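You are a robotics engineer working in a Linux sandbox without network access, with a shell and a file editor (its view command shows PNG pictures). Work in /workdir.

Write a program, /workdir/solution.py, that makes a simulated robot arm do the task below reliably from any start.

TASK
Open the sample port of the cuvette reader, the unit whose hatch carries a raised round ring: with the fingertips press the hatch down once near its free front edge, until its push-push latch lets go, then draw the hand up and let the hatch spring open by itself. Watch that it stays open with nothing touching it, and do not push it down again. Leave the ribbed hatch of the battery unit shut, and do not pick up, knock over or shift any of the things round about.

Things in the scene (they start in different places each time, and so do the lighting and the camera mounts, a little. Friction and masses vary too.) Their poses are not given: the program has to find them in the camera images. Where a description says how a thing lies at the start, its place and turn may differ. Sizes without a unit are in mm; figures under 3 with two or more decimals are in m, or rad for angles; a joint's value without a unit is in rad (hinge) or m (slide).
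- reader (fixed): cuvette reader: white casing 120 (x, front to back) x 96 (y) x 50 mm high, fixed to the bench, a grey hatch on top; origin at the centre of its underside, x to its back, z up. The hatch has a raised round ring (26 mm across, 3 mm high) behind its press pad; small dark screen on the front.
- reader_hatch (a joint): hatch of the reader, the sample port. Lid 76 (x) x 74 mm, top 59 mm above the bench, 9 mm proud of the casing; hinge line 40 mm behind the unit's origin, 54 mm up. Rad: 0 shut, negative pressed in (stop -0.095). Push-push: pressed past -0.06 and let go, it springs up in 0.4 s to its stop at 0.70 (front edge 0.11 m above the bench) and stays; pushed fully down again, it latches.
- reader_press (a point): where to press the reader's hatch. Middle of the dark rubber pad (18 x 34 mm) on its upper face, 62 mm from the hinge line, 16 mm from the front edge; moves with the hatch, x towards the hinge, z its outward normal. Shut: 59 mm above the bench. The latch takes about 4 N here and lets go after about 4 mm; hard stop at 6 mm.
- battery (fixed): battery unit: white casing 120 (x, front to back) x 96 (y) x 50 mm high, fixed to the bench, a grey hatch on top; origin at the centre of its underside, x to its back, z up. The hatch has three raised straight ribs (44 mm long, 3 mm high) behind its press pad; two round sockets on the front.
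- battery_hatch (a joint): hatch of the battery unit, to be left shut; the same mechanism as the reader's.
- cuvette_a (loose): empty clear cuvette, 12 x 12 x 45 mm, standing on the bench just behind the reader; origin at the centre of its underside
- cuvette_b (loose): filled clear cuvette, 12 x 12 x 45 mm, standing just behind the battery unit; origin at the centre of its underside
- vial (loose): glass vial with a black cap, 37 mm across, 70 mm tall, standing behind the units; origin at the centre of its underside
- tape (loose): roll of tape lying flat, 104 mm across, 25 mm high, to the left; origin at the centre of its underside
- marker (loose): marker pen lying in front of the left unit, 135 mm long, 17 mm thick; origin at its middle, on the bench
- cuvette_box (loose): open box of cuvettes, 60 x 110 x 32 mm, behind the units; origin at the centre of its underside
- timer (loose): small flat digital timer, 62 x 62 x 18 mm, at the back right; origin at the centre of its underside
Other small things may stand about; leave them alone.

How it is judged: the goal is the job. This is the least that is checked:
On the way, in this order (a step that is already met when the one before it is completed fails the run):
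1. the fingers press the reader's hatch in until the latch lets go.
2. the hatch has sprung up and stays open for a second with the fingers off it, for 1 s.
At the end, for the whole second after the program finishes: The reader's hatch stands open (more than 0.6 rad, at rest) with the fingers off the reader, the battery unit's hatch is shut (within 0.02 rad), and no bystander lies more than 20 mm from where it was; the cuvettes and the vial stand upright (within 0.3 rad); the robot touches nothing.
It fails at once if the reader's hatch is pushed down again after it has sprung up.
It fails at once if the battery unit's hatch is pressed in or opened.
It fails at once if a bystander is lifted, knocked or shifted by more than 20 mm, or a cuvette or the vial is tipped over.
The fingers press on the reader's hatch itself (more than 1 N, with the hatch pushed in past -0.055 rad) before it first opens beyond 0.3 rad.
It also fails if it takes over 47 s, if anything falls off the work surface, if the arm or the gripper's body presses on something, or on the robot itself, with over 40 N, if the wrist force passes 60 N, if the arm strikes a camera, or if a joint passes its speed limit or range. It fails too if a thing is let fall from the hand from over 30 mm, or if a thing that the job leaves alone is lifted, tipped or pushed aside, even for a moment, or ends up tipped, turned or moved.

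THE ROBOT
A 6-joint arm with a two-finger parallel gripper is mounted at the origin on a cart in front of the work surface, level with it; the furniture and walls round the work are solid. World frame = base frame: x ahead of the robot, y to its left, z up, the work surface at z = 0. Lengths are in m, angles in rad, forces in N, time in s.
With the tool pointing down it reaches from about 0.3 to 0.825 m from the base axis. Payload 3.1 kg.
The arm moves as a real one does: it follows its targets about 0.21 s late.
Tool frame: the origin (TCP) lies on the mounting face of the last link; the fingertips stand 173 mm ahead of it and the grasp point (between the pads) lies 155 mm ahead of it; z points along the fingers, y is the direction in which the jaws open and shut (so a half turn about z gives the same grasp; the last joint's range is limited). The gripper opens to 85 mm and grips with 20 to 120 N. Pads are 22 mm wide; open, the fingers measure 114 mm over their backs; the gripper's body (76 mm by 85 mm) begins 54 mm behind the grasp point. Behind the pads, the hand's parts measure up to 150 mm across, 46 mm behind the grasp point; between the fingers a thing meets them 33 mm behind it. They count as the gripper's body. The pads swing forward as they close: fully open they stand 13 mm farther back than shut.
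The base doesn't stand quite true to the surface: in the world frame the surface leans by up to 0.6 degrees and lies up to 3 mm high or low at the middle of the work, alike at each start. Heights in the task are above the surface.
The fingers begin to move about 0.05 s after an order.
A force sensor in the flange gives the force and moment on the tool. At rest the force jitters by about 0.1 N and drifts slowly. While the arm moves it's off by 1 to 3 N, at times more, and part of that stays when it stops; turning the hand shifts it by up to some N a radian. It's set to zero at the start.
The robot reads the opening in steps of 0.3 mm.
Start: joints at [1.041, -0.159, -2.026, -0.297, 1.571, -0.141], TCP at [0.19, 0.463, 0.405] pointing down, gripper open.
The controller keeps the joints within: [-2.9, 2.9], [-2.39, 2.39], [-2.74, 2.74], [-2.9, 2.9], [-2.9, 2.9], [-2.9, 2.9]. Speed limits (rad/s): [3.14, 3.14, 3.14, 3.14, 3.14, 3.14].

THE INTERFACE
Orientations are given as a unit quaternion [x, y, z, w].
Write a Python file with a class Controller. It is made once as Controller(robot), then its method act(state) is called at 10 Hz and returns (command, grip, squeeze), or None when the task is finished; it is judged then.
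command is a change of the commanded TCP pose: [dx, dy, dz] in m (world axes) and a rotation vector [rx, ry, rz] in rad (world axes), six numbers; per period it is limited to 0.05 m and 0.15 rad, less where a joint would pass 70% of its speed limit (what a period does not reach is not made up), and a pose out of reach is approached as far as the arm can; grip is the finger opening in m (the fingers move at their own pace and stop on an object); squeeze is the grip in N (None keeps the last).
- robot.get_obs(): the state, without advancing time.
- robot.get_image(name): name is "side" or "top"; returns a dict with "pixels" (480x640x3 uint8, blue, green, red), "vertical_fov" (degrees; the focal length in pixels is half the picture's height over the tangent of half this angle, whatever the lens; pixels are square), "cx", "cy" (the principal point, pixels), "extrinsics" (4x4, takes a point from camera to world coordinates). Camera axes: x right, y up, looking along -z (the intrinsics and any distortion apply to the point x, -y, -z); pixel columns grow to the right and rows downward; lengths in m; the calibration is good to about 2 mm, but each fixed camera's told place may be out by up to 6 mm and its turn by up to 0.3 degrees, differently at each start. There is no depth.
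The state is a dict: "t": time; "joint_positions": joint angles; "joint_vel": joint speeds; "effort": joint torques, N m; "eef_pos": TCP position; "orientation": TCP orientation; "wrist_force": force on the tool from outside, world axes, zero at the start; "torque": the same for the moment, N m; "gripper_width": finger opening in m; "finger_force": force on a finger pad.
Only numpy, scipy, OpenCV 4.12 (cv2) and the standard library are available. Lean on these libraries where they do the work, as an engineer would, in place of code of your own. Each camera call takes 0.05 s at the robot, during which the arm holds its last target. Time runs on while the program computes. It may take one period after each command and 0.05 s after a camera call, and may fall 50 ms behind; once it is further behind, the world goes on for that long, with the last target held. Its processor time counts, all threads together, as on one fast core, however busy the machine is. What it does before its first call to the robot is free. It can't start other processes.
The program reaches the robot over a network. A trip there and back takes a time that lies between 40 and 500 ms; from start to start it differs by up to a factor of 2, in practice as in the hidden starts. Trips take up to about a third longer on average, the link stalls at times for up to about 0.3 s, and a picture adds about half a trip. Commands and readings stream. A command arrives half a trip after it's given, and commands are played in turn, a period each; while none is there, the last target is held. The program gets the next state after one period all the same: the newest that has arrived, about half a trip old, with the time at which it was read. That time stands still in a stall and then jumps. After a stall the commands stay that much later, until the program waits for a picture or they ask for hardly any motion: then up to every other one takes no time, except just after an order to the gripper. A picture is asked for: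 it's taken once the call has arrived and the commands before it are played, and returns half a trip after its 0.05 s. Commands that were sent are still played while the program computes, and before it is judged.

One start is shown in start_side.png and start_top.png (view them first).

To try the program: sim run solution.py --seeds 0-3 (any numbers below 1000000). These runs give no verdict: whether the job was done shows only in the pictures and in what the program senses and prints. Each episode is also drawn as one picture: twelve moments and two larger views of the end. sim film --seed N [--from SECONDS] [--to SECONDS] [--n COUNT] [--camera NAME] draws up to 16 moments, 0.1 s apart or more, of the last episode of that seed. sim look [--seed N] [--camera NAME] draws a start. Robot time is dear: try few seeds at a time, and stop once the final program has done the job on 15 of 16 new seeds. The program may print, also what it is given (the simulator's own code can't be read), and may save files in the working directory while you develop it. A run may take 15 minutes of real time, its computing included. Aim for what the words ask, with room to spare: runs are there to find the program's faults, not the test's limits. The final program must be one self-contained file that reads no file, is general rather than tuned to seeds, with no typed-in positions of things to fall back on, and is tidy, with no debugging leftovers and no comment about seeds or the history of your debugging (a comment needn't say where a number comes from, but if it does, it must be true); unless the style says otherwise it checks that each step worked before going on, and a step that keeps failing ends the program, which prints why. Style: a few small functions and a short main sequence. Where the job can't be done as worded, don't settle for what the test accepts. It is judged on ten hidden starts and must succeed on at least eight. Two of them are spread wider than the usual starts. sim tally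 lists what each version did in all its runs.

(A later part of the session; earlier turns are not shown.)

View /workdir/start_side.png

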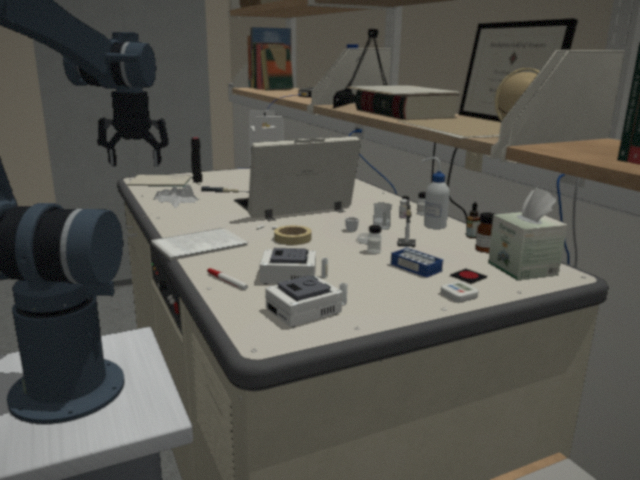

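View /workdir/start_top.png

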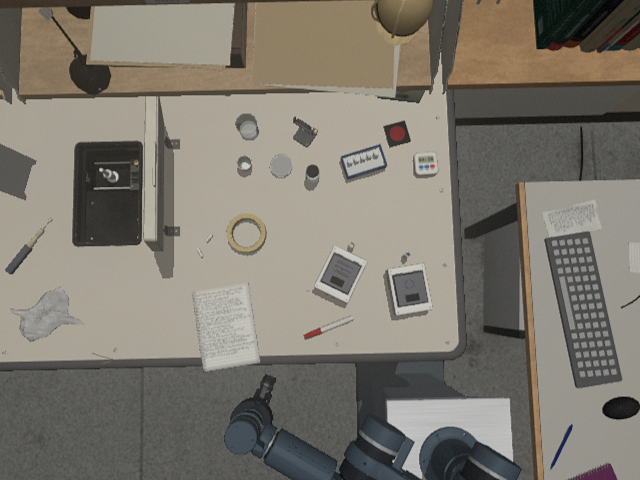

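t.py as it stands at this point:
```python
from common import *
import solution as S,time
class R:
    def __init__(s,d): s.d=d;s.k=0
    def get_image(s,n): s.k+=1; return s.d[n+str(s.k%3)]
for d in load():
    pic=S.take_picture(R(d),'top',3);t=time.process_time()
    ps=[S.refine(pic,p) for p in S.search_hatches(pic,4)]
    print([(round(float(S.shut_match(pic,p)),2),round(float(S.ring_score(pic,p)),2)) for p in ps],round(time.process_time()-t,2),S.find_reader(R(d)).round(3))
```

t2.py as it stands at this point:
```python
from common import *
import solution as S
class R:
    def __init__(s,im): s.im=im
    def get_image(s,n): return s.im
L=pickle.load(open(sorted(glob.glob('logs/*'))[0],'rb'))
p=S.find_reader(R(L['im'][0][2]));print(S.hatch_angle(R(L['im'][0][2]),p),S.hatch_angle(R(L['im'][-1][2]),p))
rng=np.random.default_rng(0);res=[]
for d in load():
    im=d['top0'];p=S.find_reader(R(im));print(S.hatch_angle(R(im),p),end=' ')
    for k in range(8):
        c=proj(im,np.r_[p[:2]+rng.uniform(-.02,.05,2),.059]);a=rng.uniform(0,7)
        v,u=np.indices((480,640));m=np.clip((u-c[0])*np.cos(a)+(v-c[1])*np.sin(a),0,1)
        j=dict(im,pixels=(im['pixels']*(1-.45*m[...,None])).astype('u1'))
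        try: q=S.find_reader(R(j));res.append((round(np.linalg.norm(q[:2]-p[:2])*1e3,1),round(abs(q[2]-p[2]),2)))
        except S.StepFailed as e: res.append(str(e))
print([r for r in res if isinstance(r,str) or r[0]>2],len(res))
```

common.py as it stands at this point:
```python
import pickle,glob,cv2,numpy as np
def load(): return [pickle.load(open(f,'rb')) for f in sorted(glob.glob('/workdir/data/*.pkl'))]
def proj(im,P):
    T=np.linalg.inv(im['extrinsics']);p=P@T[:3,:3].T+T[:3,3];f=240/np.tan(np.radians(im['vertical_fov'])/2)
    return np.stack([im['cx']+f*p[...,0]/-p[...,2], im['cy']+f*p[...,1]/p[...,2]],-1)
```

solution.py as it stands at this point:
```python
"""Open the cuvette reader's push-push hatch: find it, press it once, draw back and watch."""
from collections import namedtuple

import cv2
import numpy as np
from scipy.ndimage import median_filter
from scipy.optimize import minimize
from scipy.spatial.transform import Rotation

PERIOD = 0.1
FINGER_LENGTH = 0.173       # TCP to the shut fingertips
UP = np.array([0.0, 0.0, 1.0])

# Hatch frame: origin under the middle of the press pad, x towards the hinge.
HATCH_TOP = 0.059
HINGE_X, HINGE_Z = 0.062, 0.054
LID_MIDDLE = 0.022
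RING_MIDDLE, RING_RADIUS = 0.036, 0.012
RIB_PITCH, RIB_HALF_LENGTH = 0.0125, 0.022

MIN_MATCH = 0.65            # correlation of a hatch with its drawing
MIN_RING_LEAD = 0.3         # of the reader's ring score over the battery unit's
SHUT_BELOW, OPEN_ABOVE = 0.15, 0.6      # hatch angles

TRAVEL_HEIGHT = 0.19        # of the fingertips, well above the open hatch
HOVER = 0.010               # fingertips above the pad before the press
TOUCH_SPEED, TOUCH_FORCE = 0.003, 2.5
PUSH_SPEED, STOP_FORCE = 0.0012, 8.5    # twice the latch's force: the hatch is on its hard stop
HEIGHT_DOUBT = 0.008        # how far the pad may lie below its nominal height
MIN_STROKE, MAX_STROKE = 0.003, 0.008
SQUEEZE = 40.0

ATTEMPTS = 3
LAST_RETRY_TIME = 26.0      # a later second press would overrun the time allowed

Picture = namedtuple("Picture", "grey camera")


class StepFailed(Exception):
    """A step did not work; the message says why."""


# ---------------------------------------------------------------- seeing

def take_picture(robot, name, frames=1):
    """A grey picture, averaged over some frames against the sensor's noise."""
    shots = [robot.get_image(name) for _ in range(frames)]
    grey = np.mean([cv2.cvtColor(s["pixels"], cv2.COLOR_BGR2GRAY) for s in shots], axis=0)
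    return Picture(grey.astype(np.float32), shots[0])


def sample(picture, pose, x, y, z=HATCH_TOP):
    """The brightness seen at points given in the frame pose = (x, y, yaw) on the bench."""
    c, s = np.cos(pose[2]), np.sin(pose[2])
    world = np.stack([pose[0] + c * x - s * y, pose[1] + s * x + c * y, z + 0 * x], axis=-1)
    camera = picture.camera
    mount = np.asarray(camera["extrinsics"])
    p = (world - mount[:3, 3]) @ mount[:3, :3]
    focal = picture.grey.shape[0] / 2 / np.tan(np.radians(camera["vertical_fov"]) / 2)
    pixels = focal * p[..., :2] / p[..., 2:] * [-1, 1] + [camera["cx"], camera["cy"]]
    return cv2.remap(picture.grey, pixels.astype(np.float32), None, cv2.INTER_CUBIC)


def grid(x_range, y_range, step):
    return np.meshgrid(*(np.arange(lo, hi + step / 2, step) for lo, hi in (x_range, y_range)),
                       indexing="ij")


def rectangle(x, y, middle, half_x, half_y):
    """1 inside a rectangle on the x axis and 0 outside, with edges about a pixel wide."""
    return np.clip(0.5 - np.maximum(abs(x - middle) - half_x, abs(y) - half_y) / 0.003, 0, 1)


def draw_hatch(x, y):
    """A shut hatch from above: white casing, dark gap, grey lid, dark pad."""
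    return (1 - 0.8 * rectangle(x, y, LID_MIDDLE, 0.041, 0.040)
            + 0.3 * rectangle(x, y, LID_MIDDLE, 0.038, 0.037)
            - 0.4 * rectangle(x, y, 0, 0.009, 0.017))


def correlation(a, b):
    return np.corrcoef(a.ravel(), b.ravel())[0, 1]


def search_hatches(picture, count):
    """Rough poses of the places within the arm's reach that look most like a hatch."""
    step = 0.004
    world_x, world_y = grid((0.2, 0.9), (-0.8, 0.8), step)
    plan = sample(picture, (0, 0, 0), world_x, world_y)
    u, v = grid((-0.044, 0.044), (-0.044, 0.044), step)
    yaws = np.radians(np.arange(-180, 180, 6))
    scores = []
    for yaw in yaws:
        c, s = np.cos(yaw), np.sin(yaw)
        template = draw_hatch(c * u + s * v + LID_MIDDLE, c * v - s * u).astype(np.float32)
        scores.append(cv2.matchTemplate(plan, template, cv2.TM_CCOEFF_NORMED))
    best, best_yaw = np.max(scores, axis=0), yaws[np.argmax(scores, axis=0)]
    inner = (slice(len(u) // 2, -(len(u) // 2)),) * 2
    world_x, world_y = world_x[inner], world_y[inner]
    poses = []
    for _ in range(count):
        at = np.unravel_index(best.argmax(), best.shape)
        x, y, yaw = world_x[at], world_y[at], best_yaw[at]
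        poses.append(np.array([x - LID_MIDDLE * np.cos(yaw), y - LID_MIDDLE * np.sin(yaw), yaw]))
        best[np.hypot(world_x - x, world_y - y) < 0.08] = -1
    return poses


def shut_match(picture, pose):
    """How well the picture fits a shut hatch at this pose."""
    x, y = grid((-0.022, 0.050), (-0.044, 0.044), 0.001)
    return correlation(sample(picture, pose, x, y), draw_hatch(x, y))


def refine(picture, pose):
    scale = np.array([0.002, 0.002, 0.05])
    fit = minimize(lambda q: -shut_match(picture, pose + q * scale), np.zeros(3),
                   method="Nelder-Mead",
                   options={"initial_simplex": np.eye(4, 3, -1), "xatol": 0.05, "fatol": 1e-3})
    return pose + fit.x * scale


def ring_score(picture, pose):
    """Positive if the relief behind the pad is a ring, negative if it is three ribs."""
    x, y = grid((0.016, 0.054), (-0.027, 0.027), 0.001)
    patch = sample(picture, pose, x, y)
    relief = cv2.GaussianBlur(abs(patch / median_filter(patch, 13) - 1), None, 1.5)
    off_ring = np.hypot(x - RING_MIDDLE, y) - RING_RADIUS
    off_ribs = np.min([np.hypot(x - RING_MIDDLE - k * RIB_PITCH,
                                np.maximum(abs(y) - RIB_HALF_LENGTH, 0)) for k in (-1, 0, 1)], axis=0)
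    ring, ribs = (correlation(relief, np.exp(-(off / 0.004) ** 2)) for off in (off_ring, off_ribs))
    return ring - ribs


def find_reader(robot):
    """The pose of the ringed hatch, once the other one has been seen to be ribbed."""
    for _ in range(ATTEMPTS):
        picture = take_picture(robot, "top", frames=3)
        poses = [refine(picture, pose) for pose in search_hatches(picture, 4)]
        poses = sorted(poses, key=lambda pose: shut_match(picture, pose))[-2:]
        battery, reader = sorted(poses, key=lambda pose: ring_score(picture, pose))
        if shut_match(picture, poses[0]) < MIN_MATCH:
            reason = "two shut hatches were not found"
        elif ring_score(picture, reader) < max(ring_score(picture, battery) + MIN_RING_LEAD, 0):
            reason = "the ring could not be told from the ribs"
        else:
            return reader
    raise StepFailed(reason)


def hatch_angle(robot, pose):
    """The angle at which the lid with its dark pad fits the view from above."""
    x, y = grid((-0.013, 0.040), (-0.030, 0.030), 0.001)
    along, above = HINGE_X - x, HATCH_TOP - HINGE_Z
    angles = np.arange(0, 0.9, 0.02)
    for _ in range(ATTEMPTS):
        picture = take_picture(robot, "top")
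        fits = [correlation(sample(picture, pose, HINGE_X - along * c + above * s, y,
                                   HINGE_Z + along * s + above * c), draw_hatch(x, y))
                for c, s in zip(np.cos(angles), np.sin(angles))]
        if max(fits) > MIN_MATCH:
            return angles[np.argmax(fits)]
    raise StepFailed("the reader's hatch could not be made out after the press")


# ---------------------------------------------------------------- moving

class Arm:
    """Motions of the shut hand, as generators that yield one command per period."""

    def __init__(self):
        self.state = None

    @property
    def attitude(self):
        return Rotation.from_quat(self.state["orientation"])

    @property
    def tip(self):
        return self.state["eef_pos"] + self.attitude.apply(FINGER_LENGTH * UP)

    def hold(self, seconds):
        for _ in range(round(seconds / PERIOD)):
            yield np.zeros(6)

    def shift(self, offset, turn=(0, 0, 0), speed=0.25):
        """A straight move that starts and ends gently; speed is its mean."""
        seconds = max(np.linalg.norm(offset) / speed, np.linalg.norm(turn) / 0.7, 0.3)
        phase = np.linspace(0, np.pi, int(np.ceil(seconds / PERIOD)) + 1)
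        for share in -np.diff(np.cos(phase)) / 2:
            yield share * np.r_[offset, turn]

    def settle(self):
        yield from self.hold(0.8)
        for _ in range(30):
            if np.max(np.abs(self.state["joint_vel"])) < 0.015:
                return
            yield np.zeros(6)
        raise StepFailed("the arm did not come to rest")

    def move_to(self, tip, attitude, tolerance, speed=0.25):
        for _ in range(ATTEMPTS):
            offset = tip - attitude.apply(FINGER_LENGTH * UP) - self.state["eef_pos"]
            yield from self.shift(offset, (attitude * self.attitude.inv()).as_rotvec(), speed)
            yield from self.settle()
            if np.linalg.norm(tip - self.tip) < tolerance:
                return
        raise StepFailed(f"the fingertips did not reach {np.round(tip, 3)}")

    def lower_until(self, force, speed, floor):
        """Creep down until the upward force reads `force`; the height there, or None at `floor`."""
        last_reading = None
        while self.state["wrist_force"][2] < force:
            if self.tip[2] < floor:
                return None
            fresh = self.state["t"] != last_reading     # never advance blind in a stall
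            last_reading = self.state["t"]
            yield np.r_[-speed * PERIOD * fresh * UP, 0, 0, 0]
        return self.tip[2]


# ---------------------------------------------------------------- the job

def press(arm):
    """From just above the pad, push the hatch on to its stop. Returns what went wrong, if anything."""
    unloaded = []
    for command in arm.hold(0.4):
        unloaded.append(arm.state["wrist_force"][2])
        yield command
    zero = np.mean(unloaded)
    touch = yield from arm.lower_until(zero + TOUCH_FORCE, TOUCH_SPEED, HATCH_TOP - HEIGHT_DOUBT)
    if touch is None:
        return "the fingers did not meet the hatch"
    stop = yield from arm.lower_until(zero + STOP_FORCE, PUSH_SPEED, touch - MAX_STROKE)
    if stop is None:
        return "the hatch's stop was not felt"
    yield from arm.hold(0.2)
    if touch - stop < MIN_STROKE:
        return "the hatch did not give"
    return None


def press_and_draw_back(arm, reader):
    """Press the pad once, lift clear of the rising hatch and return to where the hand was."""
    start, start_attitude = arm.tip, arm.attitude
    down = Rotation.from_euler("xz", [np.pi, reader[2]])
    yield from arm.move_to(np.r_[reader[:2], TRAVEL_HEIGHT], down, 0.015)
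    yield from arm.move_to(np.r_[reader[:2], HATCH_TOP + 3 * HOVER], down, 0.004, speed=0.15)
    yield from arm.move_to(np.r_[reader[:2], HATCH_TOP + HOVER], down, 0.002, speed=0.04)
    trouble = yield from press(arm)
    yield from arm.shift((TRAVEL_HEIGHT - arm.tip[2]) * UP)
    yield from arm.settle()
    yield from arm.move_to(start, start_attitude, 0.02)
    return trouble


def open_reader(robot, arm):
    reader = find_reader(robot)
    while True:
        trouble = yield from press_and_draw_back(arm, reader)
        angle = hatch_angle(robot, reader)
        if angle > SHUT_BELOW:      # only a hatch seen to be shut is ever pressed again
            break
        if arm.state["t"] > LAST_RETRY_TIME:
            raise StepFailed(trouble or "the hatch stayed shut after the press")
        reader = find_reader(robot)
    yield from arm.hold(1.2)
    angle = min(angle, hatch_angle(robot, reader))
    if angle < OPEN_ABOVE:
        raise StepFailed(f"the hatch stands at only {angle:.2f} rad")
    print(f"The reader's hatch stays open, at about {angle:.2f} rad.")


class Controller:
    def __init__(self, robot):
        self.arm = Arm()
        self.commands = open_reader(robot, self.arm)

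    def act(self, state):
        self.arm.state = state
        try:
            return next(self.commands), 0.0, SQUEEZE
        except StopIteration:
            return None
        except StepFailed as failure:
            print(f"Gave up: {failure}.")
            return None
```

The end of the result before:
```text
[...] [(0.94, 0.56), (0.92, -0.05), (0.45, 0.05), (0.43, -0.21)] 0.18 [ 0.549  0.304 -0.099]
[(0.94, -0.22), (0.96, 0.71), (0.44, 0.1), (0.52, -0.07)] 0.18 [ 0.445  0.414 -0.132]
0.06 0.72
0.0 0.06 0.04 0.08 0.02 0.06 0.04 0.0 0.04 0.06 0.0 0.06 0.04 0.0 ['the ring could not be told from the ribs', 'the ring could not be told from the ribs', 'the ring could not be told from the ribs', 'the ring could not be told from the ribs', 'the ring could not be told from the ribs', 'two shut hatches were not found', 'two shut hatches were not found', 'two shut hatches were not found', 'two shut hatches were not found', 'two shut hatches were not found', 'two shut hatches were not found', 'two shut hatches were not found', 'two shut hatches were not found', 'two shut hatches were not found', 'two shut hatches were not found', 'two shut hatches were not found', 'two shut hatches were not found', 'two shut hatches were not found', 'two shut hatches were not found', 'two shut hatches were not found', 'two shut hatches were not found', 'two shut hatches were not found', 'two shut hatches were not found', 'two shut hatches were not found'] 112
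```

```bash
cd /workdir; python3 - <<'E'
s=open('solution.py').read()
def rep(a,b):
    global s
    assert s.count(a)==1,a
    s=s.replace(a,b)
rep("from scipy.ndimage import median_filter\n","")
rep('''def correlation(a, b):''','''def detail(image, step):
    """Local contrast of an image with `step` m per pixel, little changed by light and shadow."""
    log = np.log(np.maximum(image, 1e-3 + 0.02 * image.max()), dtype=np.float32)
    return log - cv2.GaussianBlur(log, None, 0.006 / step)


def correlation(a, b):''')
rep("plan = sample(picture, (0, 0, 0), world_x, world_y)","plan = detail(sample(picture, (0, 0, 0), world_x, world_y), step)")
rep("template = draw_hatch(c * u + s * v + LID_MIDDLE, c * v - s * u).astype(np.float32)","template = detail(draw_hatch(c * u + s * v + LID_MIDDLE, c * v - s * u), step)")
rep("""    x, y = grid((-0.022, 0.050), (-0.044, 0.044), 0.001)
    return correlation(sample(picture, pose, x, y), draw_hatch(x, y))""","""    step = 0.001
    x, y = grid((-0.022, 0.050), (-0.044, 0.044), step)
    return correlation(detail(sample(picture, pose, x, y), step), detail(draw_hatch(x, y), step))""")
rep("""    relief = cv2.GaussianBlur(abs(patch / median_filter(patch, 13) - 1), None, 1.5)
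""","""    thin_lines = sum(cv2.morphologyEx(patch, kind, np.ones((7, 7)), borderType=cv2.BORDER_REPLICATE)
                     for kind in (cv2.MORPH_BLACKHAT, cv2.MORPH_TOPHAT))
    relief = cv2.GaussianBlur(thin_lines / np.maximum(patch, 1), None, 1.5)
""")
open('solution.py','w').write(s)
E
python3 t.py; python3 t2.py
```

```text
[(nan, nan), (nan, nan), (nan, nan), (0.79, -0.61)] 1.04 [ 0.414  0.033 -0.012]
[(nan, nan), (nan, nan), (0.86, -0.09), (nan, nan)] 0.96 [ 0.543 -0.54  -2.304]
[(nan, nan), (nan, nan), (nan, nan), (nan, nan)] 1.22 [ 0.504 -0.565 -2.409]
[(nan, nan), (nan, nan), (nan, nan), (0.88, -0.2)] 0.93 [ 0.517  0.259 -0.096]
[(nan, nan), (nan, nan), (nan, nan), (nan, nan)] 1.18 [ 0.274 -0.573  0.209]
[(nan, nan), (0.84, -0.15), (nan, nan), (0.84, 0.69)] 0.68 [ 0.592  0.128 -0.399]
[(nan, nan), (nan, nan), (0.88, 0.63), (0.83, -0.07)] 0.7 [0.531 0.232 0.268]
[(nan, nan), (nan, nan), (nan, nan), (0.87, 0.63)] 1.04 [ 0.514  0.379 -0.051]
[(nan, nan), (nan, nan), (0.89, 0.66), (nan, nan)] 1.06 [ 0.758 -0.574  3.037]
[(nan, nan), (nan, nan), (nan, nan), (nan, nan)] 1.35 [ 0.759 -0.604 -2.304]
[(nan, nan), (nan, nan), (nan, nan), (nan, nan)] 1.34 [ 0.484 -0.593 -2.409]
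[(nan, nan), (0.89, 0.39), (nan, nan), (0.92, -0.37)] 0.75 [ 0.508  0.329 -0.777]
[(0.87, 0.58), (0.81, -0.09), (nan, nan), (nan, nan)] 0.78 [ 0.549  0.304 -0.099]
[(nan, nan), (nan, nan), (nan, nan), (nan, nan)] 1.39 [ 0.267 -0.515 -1.885]
numpy/lib/_function_base_impl.py:3065: RuntimeWarning: invalid value encountered in divide
  c /= stddev[:, None]
numpy/lib/_function_base_impl.py:3066: RuntimeWarning: invalid value encountered in divide
  c /= stddev[None, :]
numpy/lib/_function_base_impl.py:3065: RuntimeWarning: invalid value encountered in divide
  c /= stddev[:, None]
numpy/lib/_function_base_impl.py:3066: RuntimeWarning: invalid value encountered in divide
  c /= stddev[None, :]
Traceback (most recent call last):
  File "/workdir/t2.py", line 7, in <module>
    p=S.find_reader(R(L['im'][0][2]));print(S.hatch_angle(R(L['im'][0][2]),p),S.hatch_angle(R(L['im'][-1][2]),p))
                                            ~~~~~~~~~~~~~^^^^^^^^^^^^^^^^^^^^
  File "/workdir/solution.py", line 171, in hatch_angle
    raise StepFailed("the reader's hatch could not be made out after the press")
solution.StepFailed: the reader's hatch could not be made out after the press
```

```bash
cd /workdir; python3 - <<'E'
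s=open('solution.py').read()
def rep(a,b):
    global s
    assert s.count(a)==1,a
    s=s.replace(a,b)
rep("    return np.corrcoef(a.ravel(), b.ravel())[0, 1]","    a, b = a - a.mean(), b - b.mean()\n    return np.sum(a * b) / (np.linalg.norm(a) * np.linalg.norm(b) + 1e-3)")
rep("    plan = detail(sample(picture, (0, 0, 0), world_x, world_y), step)\n","    view = sample(picture, (0, 0, 0), world_x, world_y)\n    plan = detail(view, step)\n")
rep("    world_x, world_y = world_x[inner], world_y[inner]\n","    world_x, world_y = world_x[inner], world_y[inner]\n    best[view[inner] == 0] = -1     # outside the picture\n")
open('solution.py','w').write(s)
E
python3 t.py; python3 t2.py
cat > t3.py <<'E'
from common import *
import solution as S
class R:
    def __init__(s,d): s.d=d;s.k=0
    def get_image(s,n): s.k+=1; return s.d[n+str(s.k%3)]
oc=S.correlation
for d in load():
    pic=S.take_picture(R(d),'top',3)
    ps=[S.refine(pic,p) for p in S.search_hatches(pic,2)]
    o=[]
    S.correlation=lambda a,b:(o.append(round(float(oc(a,b)),2)),oc(a,b))[1]
    for p in sorted(ps,key=lambda p:S.ring_score(pic,p)): S.ring_score(pic,p)
    print(o[-4:]);S.correlation=oc
E
python3 t3.py
```

```text
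[(0.79, -0.61), (0.89, 0.55), (0.25, 0.07), (0.04, 0.42)] 0.19 [0.469 0.347 0.191]
[(0.86, -0.09), (0.87, 0.5), (0.09, 0.04), (0.23, 0.21)] 0.18 [ 0.503  0.048 -0.474]
[(0.88, 0.46), (0.93, -0.15), (0.37, -0.17), (0.36, -0.13)] 0.17 [ 0.534  0.007 -0.022]
[(0.88, -0.2), (0.86, 0.62), (0.41, -0.07), (0.22, 0.01)] 0.16 [ 0.607  0.016 -0.6  ]
[(0.84, -0.1), (0.83, 0.69), (0.07, -0.02), (0.42, 0.27)] 0.18 [ 0.408  0.37  -0.022]
[(0.84, -0.15), (0.84, 0.69), (0.25, -0.26), (0.42, -0.18)] 0.15 [ 0.592  0.128 -0.399]
[(0.88, 0.63), (0.83, -0.07), (0.39, 0.18), (-0.02, -0.06)] 0.19 [0.531 0.232 0.268]
[(0.87, 0.63), (0.82, -0.07), (0.11, 0.14), (0.22, -0.14)] 0.17 [ 0.514  0.379 -0.051]
[(0.89, 0.66), (0.8, 0.02), (0.42, 0.17), (0.15, 0.11)] 0.16 [0.502 0.39  0.711]
[(0.87, -0.0), (0.86, 0.54), (0.34, 0.12), (0.05, 0.02)] 0.16 [0.542 0.204 0.101]
[(0.9, 0.61), (0.86, -0.08), (0.33, 0.19), (0.37, 0.13)] 0.17 [0.483 0.283 0.438]
[(0.89, 0.39), (0.92, -0.37), (0.04, 0.1), (0.33, 0.11)] 0.18 [ 0.415  0.03  -0.053]
[(0.87, 0.58), (0.81, -0.09), (0.5, -0.21), (0.4, -0.1)] 0.2 [ 0.549  0.304 -0.099]
[(0.86, -0.21), (0.89, 0.65), (0.3, 0.4), (0.17, -0.21)] 0.16 [ 0.445  0.414 -0.132]
0.02 0.7000000000000001
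0.0 0.02 0.02 0.04 0.0 0.02 0.0 0.0 0.0 0.02 0.0 0.04 0.0 0.0 [] 112
[-0.06, 0.54, 0.63, 0.07]
[0.41, 0.5, 0.65, 0.15]
[0.09, 0.24, 0.64, 0.18]
[0.29, 0.49, 0.71, 0.09]
[0.46, 0.57, 0.73, 0.04]
[0.37, 0.52, 0.8, 0.11]
[0.39, 0.46, 0.72, 0.09]
[0.38, 0.45, 0.75, 0.12]
[0.46, 0.44, 0.76, 0.09]
[0.49, 0.49, 0.74, 0.2]
[0.36, 0.44, 0.79, 0.18]
[-0.09, 0.28, 0.53, 0.13]
[0.47, 0.56, 0.72, 0.15]
[0.3, 0.51, 0.82, 0.17]
```

```bash
cd /workdir; sed -i 's/^MIN_MATCH = 0.65 /MIN_MATCH = 0.6  /; s/^MIN_RING_LEAD = 0.3 /MIN_RING_LEAD = 0.25/' solution.py; cat solution.py wrap.txt > dev.py; mkdir -p old; mv logs/* old; sim run dev.py --seeds 20-23
cat > an.py <<'E'
from common import *
import solution as S,sys
from scipy.spatial.transform import Rotation as Ro
class R:
    def __init__(s,im): s.im=im
    def get_image(s,n): return s.im
T=[];oc=S.correlation
for f in sorted(glob.glob('logs/*')):
    L=pickle.load(open(f,'rb'));a,b=L['im'][0][2],L['im'][-1][2]
    p=S.find_reader(R(a));o=[]
    S.correlation=lambda a,b:(o.append(oc(a,b)),o[-1])[1]
    ang=S.hatch_angle(R(b),p);S.correlation=oc
    z=np.array([(s['eef_pos']+Ro.from_quat(s['orientation']).apply([0,0,.173]))[2] for s in L['st']]);F=np.array([s['wrist_force'][2] for s in L['st']]);t=np.array([s['t'] for s in L['st']])
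    i=np.argmax(z<.0705)+10;F=F-np.median(F[i:i+10]);j=np.argmax((F>2.5)&(z<.068));k=z.argmin()
    print(p.round(3),'ang %.2f fit %.2f shutfit %.2f'%(ang,max(o),o[0]),'touch %.1f low %.1f plateau %.1f..%.1f free max %.1f peak %.1f t0 %.2f'%(z[j]*1e3,z[k]*1e3,F[j+2:j+12].min(),F[j+2:j+12].max(),F[i:j-2].max(),F[j:k+5].max(),t[1]))
    for im in(a,b):
        u,v=proj(im,np.r_[p[:2],.059]).astype(int);T.append(cv2.resize(im['pixels'][v-50:v+30,u-40:u+40],None,fx=3,fy=3,interpolation=cv2.INTER_CUBIC))
while len(T)%8:T.append(T[0]*0)
cv2.imwrite('v.png',np.vstack([np.hstack(T[i:i+8]) for i in range(0,len(T),8)]))
E
python3 an.py
```

View /workdir/v.png

```text
seed 20: ran (22.7 s, 0.17 s of it while the program computed)
  peaks (forces smoothed over 0.04 s; joint_speed as a share of its limit): {'wrist_N': 15.27, 'joint_speed': 0.3}
  printed:
    The reader's hatch stays open, at about 0.70 rad.
seed 21: ran (22.27 s, 0.16 s of it while the program computed)
  peaks (forces smoothed over 0.04 s; joint_speed as a share of its limit): {'wrist_N': 15.2, 'joint_speed': 0.29}
  printed:
    The reader's hatch stays open, at about 0.70 rad.
seed 22: ran (23.32 s, 0.15 s of it while the program computed)
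  peaks (forces smoothed over 0.04 s; joint_speed as a share of its limit): {'wrist_N': 14.71, 'joint_speed': 0.24}
  printed:
    The reader's hatch stays open, at about 0.70 rad.
seed 23: ran (22.81 s, 0.15 s of it while the program computed)
  peaks (forces smoothed over 0.04 s; joint_speed as a share of its limit): {'wrist_N': 18.83, 'joint_speed': 0.34}
  printed:
    The reader's hatch stays open, at about 0.70 rad.
seed 20 drawn, picture: /workdir/pics/film_19_20.png
seed 21 drawn, picture: /workdir/pics/film_19_21.png
seed 22 drawn, picture: /workdir/pics/film_19_22.png
seed 23 drawn, picture: /workdir/pics/film_19_23.png
4 run
[ 0.436  0.331 -0.126] ang 0.70 fit 0.96 shutfit -0.08 touch 57.6 low 51.9 plateau 4.9..5.4 free max 0.8 peak 11.6 t0 0.93
[ 0.53   0.148 -0.108] ang 0.70 fit 0.96 shutfit 0.35 touch 57.3 low 52.1 plateau 5.2..5.9 free max 0.5 peak 11.2 t0 0.86
[ 0.46   0.164 -0.095] ang 0.70 fit 0.96 shutfit 0.11 touch 57.5 low 51.9 plateau 4.8..5.4 free max 0.3 peak 13.4 t0 1.19
[ 0.54   0.361 -0.128] ang 0.70 fit 0.97 shutfit 0.09 touch 57.1 low 51.4 plateau 4.3..5.1 free max 0.3 peak 11.6 t0 1.13
```

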